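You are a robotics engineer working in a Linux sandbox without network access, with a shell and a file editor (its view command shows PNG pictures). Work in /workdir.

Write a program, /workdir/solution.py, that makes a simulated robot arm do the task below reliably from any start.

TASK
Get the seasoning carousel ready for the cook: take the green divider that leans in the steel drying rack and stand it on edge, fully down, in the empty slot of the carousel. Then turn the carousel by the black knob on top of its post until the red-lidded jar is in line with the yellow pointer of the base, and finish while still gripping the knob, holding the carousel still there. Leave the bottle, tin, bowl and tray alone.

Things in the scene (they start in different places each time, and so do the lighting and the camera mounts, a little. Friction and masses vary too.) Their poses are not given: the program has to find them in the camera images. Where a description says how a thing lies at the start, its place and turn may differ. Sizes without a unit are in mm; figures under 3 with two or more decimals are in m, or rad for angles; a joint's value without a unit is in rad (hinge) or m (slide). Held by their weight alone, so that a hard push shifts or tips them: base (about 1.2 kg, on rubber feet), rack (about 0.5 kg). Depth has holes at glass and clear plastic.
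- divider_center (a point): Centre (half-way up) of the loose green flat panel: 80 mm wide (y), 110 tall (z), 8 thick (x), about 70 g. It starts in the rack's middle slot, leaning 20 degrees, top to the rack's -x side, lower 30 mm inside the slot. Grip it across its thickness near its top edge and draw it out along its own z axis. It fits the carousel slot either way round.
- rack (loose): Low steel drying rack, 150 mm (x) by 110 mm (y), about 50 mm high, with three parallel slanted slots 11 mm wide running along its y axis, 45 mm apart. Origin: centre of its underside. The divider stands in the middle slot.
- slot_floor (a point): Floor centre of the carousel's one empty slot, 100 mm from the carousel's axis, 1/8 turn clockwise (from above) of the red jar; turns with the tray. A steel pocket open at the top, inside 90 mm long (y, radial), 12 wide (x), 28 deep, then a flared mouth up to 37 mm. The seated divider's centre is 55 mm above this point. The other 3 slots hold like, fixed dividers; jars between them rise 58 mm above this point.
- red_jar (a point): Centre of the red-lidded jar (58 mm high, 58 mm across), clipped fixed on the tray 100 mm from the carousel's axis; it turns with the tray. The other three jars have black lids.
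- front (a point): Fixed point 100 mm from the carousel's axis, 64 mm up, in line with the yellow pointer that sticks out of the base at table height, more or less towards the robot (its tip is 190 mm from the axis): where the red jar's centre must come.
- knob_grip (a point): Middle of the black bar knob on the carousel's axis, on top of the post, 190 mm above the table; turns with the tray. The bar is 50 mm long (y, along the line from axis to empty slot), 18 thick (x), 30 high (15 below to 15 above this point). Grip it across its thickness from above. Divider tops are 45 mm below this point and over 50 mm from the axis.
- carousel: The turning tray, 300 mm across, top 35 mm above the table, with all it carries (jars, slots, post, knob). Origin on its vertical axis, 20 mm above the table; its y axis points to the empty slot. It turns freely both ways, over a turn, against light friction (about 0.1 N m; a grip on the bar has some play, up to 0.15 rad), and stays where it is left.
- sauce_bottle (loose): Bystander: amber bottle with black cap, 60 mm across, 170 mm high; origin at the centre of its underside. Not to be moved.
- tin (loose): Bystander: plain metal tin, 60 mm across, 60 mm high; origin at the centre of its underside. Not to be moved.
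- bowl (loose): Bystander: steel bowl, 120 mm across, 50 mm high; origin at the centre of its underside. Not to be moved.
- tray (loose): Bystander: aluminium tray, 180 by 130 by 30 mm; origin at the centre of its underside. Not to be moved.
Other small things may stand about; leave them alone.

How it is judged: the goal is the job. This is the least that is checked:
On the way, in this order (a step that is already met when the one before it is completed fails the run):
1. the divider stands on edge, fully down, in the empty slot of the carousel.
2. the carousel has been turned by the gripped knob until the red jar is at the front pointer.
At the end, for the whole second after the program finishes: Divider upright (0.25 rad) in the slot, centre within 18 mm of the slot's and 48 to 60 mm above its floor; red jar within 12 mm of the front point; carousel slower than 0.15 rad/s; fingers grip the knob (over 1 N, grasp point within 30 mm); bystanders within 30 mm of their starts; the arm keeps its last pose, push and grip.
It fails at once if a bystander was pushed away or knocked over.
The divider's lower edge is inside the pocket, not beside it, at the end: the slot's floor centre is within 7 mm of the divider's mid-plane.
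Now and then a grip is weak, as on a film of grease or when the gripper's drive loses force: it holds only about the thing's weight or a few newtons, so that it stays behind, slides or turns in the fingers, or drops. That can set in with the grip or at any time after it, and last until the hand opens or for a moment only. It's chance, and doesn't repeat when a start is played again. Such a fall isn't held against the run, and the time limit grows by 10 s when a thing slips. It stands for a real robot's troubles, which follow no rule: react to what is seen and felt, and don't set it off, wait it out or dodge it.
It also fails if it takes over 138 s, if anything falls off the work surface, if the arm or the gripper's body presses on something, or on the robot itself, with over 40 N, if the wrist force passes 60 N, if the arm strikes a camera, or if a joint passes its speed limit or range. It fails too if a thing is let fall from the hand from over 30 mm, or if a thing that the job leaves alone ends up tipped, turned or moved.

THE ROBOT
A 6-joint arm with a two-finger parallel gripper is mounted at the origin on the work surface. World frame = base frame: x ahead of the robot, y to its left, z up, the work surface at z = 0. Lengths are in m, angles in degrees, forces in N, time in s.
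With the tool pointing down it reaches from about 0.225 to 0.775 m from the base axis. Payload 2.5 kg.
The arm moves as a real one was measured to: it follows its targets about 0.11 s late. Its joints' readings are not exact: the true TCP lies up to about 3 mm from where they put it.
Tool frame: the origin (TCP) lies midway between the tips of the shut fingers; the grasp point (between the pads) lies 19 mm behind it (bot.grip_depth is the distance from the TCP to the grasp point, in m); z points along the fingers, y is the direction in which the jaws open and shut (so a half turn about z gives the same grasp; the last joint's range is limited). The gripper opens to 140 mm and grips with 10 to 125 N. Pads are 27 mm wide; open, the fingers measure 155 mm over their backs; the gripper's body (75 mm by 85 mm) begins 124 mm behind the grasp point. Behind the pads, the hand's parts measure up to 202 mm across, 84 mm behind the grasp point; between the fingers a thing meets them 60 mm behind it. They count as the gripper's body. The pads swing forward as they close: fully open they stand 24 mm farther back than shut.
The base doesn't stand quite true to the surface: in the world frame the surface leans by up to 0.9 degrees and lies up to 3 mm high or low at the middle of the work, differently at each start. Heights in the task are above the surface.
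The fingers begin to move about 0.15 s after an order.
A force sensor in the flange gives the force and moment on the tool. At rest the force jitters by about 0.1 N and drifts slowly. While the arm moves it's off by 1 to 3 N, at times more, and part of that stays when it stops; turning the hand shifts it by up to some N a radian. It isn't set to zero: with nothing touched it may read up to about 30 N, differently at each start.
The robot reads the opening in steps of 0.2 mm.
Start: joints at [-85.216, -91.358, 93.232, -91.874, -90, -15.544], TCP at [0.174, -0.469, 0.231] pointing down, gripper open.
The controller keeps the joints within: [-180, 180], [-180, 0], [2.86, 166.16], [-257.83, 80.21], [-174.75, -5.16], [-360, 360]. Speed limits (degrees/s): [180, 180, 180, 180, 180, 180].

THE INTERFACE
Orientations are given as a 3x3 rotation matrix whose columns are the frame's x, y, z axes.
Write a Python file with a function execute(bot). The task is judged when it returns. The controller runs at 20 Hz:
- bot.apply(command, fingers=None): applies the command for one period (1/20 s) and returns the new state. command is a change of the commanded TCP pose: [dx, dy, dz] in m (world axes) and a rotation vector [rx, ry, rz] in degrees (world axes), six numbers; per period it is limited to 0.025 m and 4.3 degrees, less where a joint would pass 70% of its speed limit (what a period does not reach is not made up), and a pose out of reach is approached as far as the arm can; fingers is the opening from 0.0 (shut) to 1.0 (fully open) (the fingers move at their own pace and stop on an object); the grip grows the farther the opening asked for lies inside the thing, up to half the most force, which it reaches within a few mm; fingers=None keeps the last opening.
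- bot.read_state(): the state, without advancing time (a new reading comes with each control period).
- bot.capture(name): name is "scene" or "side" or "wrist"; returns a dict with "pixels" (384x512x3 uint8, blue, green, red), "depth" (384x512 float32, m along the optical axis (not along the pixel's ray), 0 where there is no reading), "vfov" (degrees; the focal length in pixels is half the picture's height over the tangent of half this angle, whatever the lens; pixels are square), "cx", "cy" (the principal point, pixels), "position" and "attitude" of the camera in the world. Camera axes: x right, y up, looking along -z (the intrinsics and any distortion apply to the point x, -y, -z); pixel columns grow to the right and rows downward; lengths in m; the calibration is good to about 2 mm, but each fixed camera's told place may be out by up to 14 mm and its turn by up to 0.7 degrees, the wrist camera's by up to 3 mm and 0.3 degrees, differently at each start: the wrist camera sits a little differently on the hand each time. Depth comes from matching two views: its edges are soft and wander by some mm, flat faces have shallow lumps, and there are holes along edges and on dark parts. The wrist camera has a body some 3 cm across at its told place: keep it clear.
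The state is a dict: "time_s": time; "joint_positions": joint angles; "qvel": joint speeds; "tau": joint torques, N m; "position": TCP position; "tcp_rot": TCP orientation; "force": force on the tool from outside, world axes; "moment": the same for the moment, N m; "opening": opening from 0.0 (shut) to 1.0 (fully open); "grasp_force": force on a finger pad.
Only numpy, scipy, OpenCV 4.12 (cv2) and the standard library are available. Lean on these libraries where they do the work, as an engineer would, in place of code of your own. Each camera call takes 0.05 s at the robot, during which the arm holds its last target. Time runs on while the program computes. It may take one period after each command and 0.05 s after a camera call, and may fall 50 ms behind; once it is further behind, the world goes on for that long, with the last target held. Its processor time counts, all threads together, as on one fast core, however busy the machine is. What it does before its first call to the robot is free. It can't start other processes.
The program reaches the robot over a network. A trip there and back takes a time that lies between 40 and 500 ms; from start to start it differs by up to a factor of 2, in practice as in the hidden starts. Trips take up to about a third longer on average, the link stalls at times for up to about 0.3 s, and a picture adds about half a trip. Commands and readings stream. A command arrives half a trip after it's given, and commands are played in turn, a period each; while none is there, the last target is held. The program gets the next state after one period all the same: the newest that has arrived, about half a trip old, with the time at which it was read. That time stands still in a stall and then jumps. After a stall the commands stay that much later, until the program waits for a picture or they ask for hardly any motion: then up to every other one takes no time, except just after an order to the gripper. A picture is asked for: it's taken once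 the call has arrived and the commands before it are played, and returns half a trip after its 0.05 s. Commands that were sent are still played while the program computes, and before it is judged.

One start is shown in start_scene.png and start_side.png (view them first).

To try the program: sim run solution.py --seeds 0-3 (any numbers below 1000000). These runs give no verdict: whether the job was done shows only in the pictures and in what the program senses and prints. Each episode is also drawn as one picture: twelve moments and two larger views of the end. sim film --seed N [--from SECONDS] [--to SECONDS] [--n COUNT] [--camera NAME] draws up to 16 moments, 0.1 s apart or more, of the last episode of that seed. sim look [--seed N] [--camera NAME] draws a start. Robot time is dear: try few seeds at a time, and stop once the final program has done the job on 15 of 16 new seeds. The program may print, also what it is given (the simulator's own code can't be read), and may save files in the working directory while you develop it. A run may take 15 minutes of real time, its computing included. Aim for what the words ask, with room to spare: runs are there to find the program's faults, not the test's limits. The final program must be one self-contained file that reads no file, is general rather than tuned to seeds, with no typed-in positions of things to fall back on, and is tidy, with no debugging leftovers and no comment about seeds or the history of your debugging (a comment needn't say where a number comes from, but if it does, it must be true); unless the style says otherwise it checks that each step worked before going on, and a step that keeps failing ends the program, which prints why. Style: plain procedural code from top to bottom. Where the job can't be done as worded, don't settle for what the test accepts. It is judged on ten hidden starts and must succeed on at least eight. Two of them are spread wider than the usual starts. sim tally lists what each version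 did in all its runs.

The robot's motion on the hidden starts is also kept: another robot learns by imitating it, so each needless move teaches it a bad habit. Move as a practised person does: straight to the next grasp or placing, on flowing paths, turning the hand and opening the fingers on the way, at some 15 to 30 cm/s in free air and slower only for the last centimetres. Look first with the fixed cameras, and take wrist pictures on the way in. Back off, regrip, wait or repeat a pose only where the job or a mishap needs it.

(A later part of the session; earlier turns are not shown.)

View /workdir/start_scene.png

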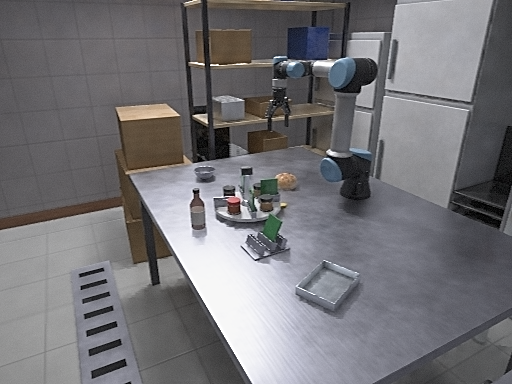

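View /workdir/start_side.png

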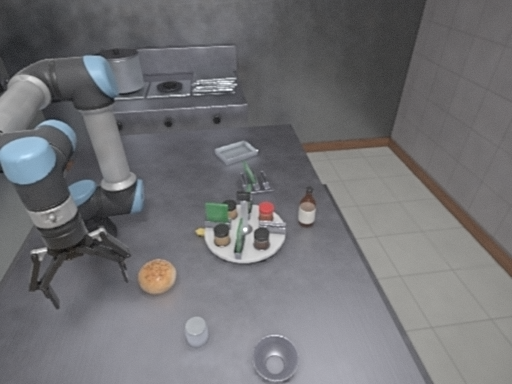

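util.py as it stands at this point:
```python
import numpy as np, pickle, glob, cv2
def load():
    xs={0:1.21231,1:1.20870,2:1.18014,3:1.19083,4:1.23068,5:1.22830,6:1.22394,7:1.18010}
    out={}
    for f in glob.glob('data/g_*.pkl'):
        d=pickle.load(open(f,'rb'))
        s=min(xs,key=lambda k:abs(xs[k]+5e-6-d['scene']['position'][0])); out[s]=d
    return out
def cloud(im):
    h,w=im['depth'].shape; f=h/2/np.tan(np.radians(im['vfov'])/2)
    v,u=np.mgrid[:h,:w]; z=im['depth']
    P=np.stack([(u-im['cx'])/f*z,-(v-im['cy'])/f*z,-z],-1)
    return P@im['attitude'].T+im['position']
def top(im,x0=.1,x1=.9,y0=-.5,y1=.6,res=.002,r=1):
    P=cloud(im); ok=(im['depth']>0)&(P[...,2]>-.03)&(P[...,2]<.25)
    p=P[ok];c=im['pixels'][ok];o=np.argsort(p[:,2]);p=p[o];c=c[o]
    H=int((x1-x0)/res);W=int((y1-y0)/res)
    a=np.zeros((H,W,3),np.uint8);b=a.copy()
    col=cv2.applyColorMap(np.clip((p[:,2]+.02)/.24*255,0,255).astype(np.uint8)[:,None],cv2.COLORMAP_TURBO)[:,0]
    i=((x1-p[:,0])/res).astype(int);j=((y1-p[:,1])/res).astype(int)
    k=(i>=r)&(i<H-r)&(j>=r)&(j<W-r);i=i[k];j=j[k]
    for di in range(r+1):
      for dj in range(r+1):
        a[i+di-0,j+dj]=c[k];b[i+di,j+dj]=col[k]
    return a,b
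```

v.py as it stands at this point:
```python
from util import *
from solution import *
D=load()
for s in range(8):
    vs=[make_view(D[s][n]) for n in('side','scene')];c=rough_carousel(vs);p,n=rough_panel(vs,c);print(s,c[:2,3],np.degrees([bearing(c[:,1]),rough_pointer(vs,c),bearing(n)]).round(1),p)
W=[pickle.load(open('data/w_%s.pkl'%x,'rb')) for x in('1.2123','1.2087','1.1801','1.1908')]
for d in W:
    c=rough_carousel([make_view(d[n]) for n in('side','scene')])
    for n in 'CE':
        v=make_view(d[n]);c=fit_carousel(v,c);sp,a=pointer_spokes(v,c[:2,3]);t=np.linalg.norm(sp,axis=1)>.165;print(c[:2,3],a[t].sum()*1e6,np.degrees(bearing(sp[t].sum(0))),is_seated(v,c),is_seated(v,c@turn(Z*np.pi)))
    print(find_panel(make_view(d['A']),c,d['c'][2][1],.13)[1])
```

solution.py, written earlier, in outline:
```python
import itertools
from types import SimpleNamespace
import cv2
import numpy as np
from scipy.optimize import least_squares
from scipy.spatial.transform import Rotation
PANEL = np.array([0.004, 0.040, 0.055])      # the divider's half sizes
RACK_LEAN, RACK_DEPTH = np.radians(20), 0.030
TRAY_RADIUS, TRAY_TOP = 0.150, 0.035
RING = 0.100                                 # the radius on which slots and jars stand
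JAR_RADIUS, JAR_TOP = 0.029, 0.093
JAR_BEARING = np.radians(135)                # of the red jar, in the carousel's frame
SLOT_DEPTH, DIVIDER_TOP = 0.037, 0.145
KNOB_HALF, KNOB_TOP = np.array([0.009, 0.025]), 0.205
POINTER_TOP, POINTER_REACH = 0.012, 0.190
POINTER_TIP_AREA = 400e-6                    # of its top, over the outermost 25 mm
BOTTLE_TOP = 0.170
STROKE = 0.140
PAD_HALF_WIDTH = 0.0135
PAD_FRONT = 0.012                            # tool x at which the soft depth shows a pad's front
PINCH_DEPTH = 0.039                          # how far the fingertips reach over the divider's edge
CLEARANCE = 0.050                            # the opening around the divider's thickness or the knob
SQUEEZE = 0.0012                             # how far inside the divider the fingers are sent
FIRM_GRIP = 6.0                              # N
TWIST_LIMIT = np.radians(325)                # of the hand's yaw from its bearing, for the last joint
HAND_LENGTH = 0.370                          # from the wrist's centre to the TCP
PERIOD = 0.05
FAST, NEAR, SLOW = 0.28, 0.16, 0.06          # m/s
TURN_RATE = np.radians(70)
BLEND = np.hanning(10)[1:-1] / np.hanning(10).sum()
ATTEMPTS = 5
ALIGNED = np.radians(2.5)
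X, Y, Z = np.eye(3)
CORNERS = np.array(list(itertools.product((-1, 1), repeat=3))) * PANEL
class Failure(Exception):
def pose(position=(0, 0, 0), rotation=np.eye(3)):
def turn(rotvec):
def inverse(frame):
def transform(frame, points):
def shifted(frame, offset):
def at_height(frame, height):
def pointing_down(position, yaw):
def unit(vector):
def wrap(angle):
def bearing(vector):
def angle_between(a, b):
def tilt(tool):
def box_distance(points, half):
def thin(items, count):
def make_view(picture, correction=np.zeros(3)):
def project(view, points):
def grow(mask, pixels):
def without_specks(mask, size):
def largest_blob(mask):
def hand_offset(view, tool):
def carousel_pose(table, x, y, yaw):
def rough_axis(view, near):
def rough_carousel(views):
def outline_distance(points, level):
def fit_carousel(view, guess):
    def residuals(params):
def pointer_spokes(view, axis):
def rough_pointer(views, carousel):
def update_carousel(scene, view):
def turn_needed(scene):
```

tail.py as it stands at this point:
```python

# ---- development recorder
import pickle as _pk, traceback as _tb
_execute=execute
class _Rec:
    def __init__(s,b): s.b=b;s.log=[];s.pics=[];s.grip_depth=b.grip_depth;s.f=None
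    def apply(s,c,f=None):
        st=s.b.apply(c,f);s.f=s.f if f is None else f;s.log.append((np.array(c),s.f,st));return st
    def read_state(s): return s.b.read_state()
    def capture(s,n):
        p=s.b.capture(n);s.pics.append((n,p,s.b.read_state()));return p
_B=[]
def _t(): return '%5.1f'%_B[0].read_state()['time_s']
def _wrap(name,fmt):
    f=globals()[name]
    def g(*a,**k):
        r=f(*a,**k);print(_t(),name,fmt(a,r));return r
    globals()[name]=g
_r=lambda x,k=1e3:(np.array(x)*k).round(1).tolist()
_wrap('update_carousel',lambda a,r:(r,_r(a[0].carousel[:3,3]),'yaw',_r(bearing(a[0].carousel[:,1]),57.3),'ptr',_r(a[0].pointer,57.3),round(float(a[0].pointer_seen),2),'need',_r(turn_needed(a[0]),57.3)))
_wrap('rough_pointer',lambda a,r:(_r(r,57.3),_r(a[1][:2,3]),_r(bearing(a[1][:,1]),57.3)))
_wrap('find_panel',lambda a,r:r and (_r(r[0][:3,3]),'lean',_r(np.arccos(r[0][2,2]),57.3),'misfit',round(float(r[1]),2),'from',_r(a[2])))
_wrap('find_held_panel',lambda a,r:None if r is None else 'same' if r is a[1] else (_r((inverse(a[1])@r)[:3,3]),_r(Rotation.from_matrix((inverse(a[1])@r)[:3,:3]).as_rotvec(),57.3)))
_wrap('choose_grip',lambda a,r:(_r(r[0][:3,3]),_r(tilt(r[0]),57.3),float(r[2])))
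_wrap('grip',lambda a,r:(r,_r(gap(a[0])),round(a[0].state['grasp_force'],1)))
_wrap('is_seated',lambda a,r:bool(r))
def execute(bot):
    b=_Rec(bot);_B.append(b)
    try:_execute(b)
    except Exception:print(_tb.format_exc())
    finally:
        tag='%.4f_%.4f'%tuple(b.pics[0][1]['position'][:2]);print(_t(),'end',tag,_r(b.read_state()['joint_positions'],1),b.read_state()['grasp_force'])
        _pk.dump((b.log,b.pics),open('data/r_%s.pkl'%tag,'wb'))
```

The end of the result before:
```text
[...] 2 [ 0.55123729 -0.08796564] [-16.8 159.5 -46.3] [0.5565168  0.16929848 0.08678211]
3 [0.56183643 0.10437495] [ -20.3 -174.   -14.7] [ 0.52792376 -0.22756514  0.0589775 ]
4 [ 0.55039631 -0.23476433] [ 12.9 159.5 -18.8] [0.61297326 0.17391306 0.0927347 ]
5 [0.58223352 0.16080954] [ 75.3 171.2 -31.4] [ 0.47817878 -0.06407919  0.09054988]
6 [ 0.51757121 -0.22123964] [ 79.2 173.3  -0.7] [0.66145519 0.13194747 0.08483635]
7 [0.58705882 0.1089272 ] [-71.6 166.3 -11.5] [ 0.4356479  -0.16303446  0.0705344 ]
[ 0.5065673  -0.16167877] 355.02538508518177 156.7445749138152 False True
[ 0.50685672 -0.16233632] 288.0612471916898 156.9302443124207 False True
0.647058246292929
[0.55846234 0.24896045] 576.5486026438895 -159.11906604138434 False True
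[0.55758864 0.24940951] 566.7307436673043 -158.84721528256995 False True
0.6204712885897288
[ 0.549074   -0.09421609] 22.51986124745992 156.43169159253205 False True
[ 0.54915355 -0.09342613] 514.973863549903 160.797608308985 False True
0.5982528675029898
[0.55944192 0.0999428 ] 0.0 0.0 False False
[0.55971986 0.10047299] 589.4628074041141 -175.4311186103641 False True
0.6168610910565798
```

```bash
cd /workdir; sed -i 's/^POINTER_TIP_AREA = 400e-6 .*/POINTER_TIP_AREA = 560e-6                    # as pictured, over its outermost 25 mm/' solution.py; cat solution.py tail.py > dev.py; sim run dev.py --seeds 0-1
```

```text
seed 0: stopped at 12.26 s: the force at the wrist passed 60 N (12.26 s, 0.28 s of it while the program computed)
  peaks (forces smoothed over 0.04 s; joint_speed as a share of its limit): {'wrist_N': 60.14, 'joint_speed': 0.54}
  printed:
      0.9 rough_pointer (154.2, [500.7, -164.5], 164.5)
      5.2 find_panel ([531.0, 273.0, 75.9], 'lean', 26.4, 'misfit', 0.6, 'from', [496.6, 246.8, 86.8])
      5.2 choose_grip ([529.6, 271.6, 92.4], 20.6, 0.008)
      7.2 grip (True, 7.6, 9.5)
     10.7 update_carousel (True, [509.0, -165.8, 4.8], 'yaw', 162.5, 'ptr', 158.3, 0.9, 'need', -49.3)
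     10.8 find_held_panel ([0.7, 7.0, 31.2], [6.9, -0.0, 0.0])
seed 1: stopped at 11.28 s: the force at the wrist passed 60 N (11.28 s, 0.29 s of it while the program computed)
  peaks (forces smoothed over 0.04 s; joint_speed as a share of its limit): {'wrist_N': 61.77, 'joint_speed': 0.64}
  printed:
      1.0 rough_pointer (-161.6, [557.8, 240.0], 54.4)
      4.5 find_panel ([544.9, -23.7, 71.6], 'lean', 25.0, 'misfit', 0.62, 'from', [512.3, -27.4, 74.4])
      4.5 choose_grip ([543.1, -23.5, 88.2], 19.5, 0.008)
      6.4 grip (True, 7.6, 9.7)
      9.3 update_carousel (True, [555.7, 250.8, 4.1], 'yaw', 56.7, 'ptr', -158.9, 0.9, 'need', 99.4)
      9.5 find_held_panel ([-0.6, -14.6, 22.7], [-46.3, 0.1, 0.1])
seed 0 drawn, picture: /workdir/pics/film_14_0.png
seed 1 drawn, picture: /workdir/pics/film_14_1.png
2 run
```

```bash
cd /workdir; ls data | grep r_; cat > v.py <<'E'
from util import *
from solution import *
np.set_printoptions(suppress=True,linewidth=200)
t=[]
for f in sorted(glob.glob('data/r_*'))[::-1]:
    log,pics=pickle.load(open(f,'rb'))
    for c,fi,s in log:
        if s['time_s']>5.9:print(round(s['time_s'],2),(c[:3]*1e3).round(1),round(fi*140,1),(s['position']*1e3).round(1),round(s['opening']*140,1),round(s['grasp_force'],1),s['force'].round(1))
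    break
for f in sorted(glob.glob('data/r_*'))[::-1]:
    log,pics=pickle.load(open(f,'rb'))
    p=pics[-1][1];v=make_view(p);sl=np.s_[110:290,200:360]
    t.append(np.hstack([p['pixels'][sl],cv2.applyColorMap(np.clip(v.green[sl]/.4*255,0,255).astype(np.uint8),cv2.COLORMAP_JET),cv2.applyColorMap(np.clip((v.depth[sl]-.15)/.2*255,0,255).astype(np.uint8),cv2.COLORMAP_TURBO)]))
cv2.imwrite('pics/a.png',cv2.resize(np.vstack(t),None,fx=3.5,fy=3.5,interpolation=0))
E
python3 v.py
```

View /workdir/pics/a.png

View /workdir/pics/film_14_0.png

```text
Traceback (most recent call last):
  File "/workdir/v.py", line 14, in <module>
    cv2.imwrite('pics/a.png',cv2.resize(np.vstack(t),None,fx=3.5,fy=3.5,interpolation=0))
                                        ~~~~~~~~~^^^
ValueError: need at least one array to concatenate
```

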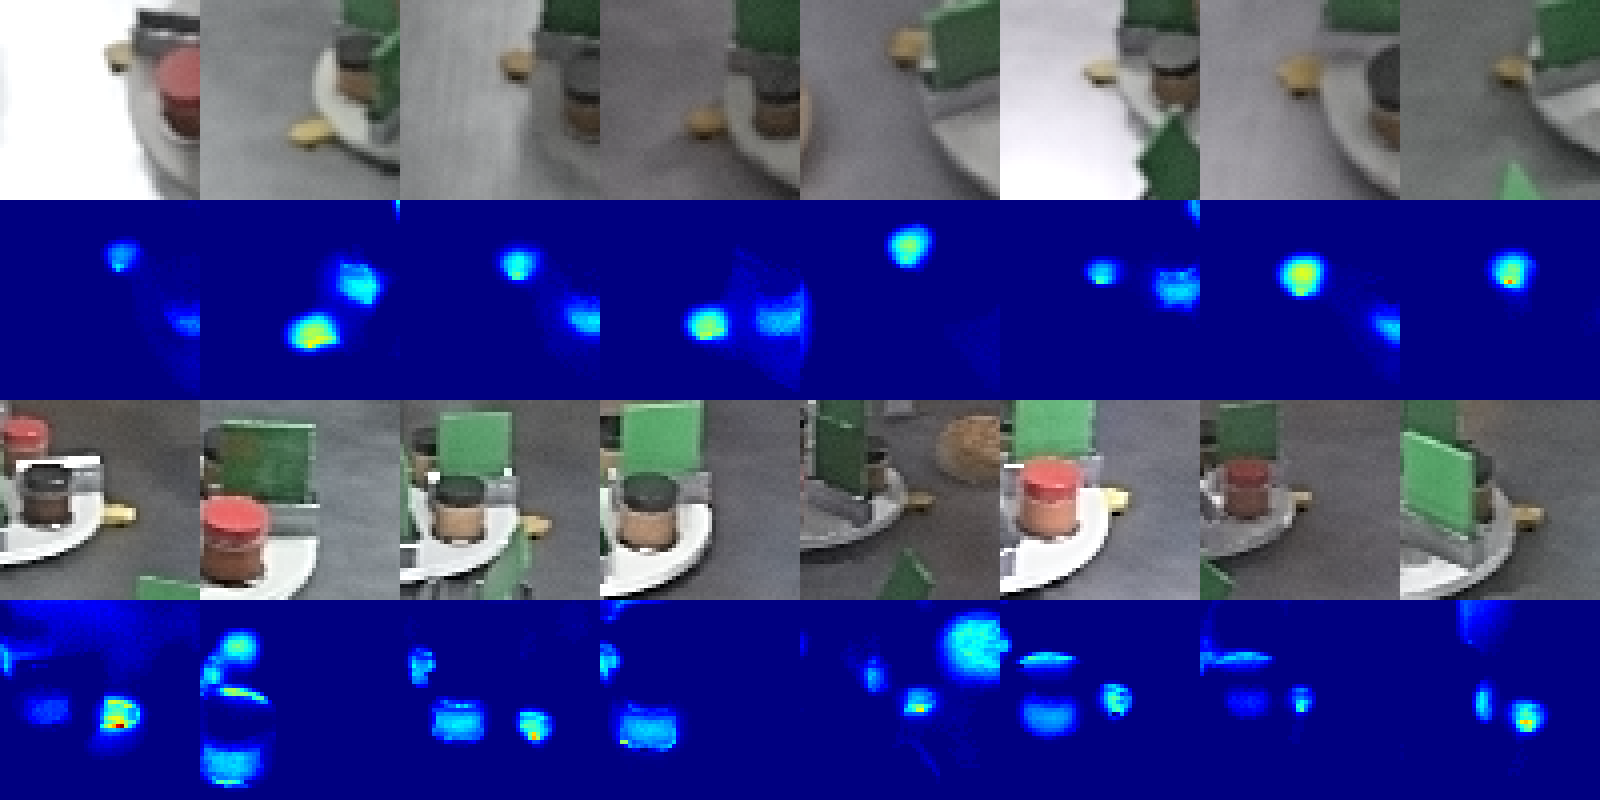

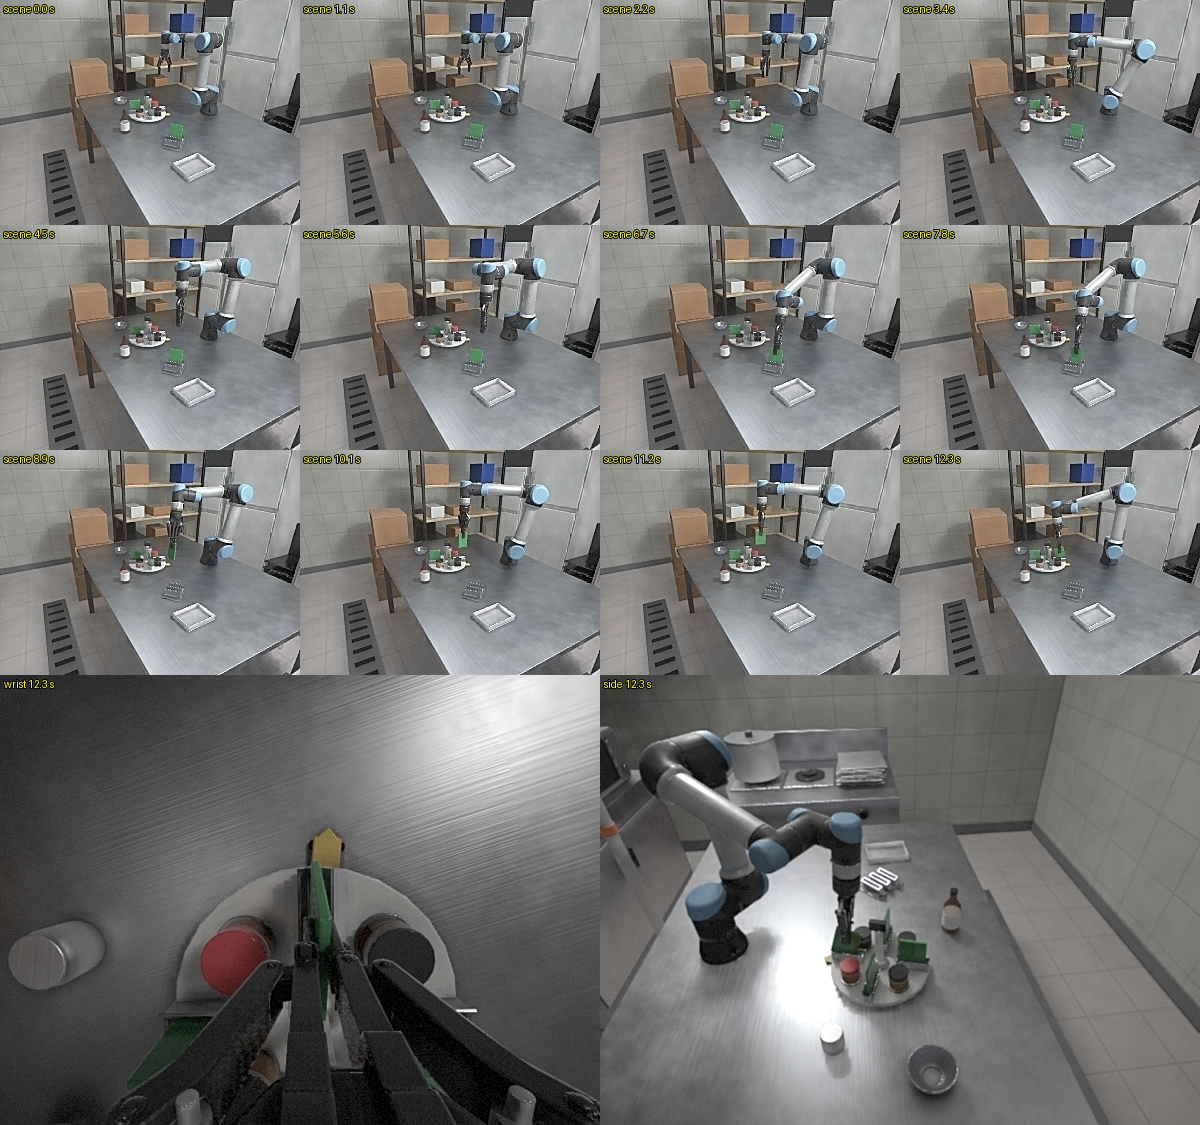

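```bash
cd /workdir; python3 - <<'E'
s=open('tail.py').read()
s=s.replace("s.log.append((np.array(c),s.f,st));return st","s.put(('a',np.array(c),s.f,st));return st")
s=s.replace("p=s.b.capture(n);s.pics.append((n,p,s.b.read_state()));return p","""p=s.b.capture(n)
        if not s.pics: s.pics.append((n,p));s.tag='%.4f_%.4f'%tuple(p['position'][:2]);s.fh=open('data/r_%s.pkl'%s.tag,'wb');print('tag',s.tag)
        s.put(('p',n,p,s.b.read_state()));return p
    def put(s,x): _pk.dump(x,s.fh);s.fh.flush()""")
s=s[:s.index("        tag='%.4f_%.4f'%tuple(b.pics")]+"        print(_t(),'end',_r(b.read_state()['joint_positions'],1),b.read_state()['grasp_force'])\n"
open('tail.py','w').write(s)
E
cat >> util.py <<'E'
def rec(tag):
    f=open(glob.glob('data/r_%s*.pkl'%tag)[0],'rb');log=[];pics=[]
    while True:
        try:x=pickle.load(f)
        except EOFError:break
        (log if x[0]=='a' else pics).append(x[1:])
    return log,pics
def show(tag,t0=0,t1=999,k=1):
    for c,fi,s in rec(tag)[0][::k]:
        if t0<s['time_s']<t1:print('%.2f'%s['time_s'],(c[:3]*1e3).round(1),round(c[5],1),round(fi*140,1),(s['position']*1e3).round(1),round(s['opening']*140,1),round(s['grasp_force'],1),s['force'].round(1),s['moment'][2].round(2))
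np.set_printoptions(suppress=True,linewidth=200)
E
cat solution.py tail.py > dev.py; cat >> dev.py <<'E'
_fh=find_held_panel
def find_held_panel(v,h): _fh(v,h);return h
E
sim run dev.py --seeds 0-1
```

```text
seed 0: ran (18.47 s, 0.28 s of it while the program computed)
  peaks (forces smoothed over 0.04 s; joint_speed as a share of its limit): {'wrist_N': 7.32, 'joint_speed': 0.54}
  printed:
    tag 0.4857_-0.9848
      0.9 rough_pointer (154.2, [500.7, -164.5], 164.5)
      5.2 find_panel ([531.0, 273.0, 75.9], 'lean', 26.4, 'misfit', 0.6, 'from', [496.6, 246.8, 86.8])
      5.2 choose_grip ([529.6, 271.6, 92.4], 20.6, 0.008)
      7.2 grip (True, 7.6, 9.5)
     10.7 update_carousel (True, [509.0, -165.8, 4.8], 'yaw', 162.5, 'ptr', 158.3, 0.9, 'need', -49.3)
     10.8 find_held_panel ([0.7, 7.0, 31.2], [6.9, -0.0, 0.0])
     14.4 update_carousel (True, [509.5, -166.2, 4.5], 'yaw', 162.9, 'ptr', 157.9, 0.9, 'need', -49.9)
     14.4 is_seated True
     15.4 grip (True, 16.4, 32.9)
     17.0 update_carousel (True, [508.0, -166.1, 4.6], 'yaw', 114.1, 'ptr', 158.3, 0.9, 'need', -0.8)
    done: the red jar is -0.8 degrees from the pointer
     17.0 end [-32.6, -85.7, 94.5, -98.8, -90.0, 214.4] 62.51378953456879
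seed 1: ran (18.06 s, 0.28 s of it while the program computed)
  peaks (forces smoothed over 0.04 s; joint_speed as a share of its limit): {'wrist_N': 10.1, 'joint_speed': 0.57}
  printed:
    tag 0.5132_-0.9801
      1.0 rough_pointer (-161.6, [557.8, 240.0], 54.4)
      4.5 find_panel ([544.9, -23.7, 71.6], 'lean', 25.0, 'misfit', 0.62, 'from', [512.3, -27.4, 74.4])
      4.5 choose_grip ([543.1, -23.5, 88.2], 19.5, 0.008)
      6.4 grip (True, 7.6, 9.7)
      9.3 update_carousel (True, [555.7, 250.8, 4.1], 'yaw', 56.7, 'ptr', -158.9, 0.9, 'need', 99.4)
      9.5 find_held_panel ([-0.6, -14.6, 22.7], [-46.3, 0.1, 0.1])
     13.3 update_carousel (True, [555.1, 251.2, 4.0], 'yaw', 56.7, 'ptr', -158.8, 0.9, 'need', 99.5)
     13.3 is_seated True
     14.2 grip (True, 15.3, 62.4)
     16.6 update_carousel (True, [553.9, 251.4, 4.2], 'yaw', 155.1, 'ptr', -158.8, 0.9, 'need', 1.1)
    done: the red jar is +1.1 degrees from the pointer
     16.6 end [11.7, -75.1, 81.9, -96.3, -90.0, 35.5] 62.81722068786621
seed 0 drawn, picture: /workdir/pics/film_16_0.png
seed 1 drawn, picture: /workdir/pics/film_16_1.png
2 run
```

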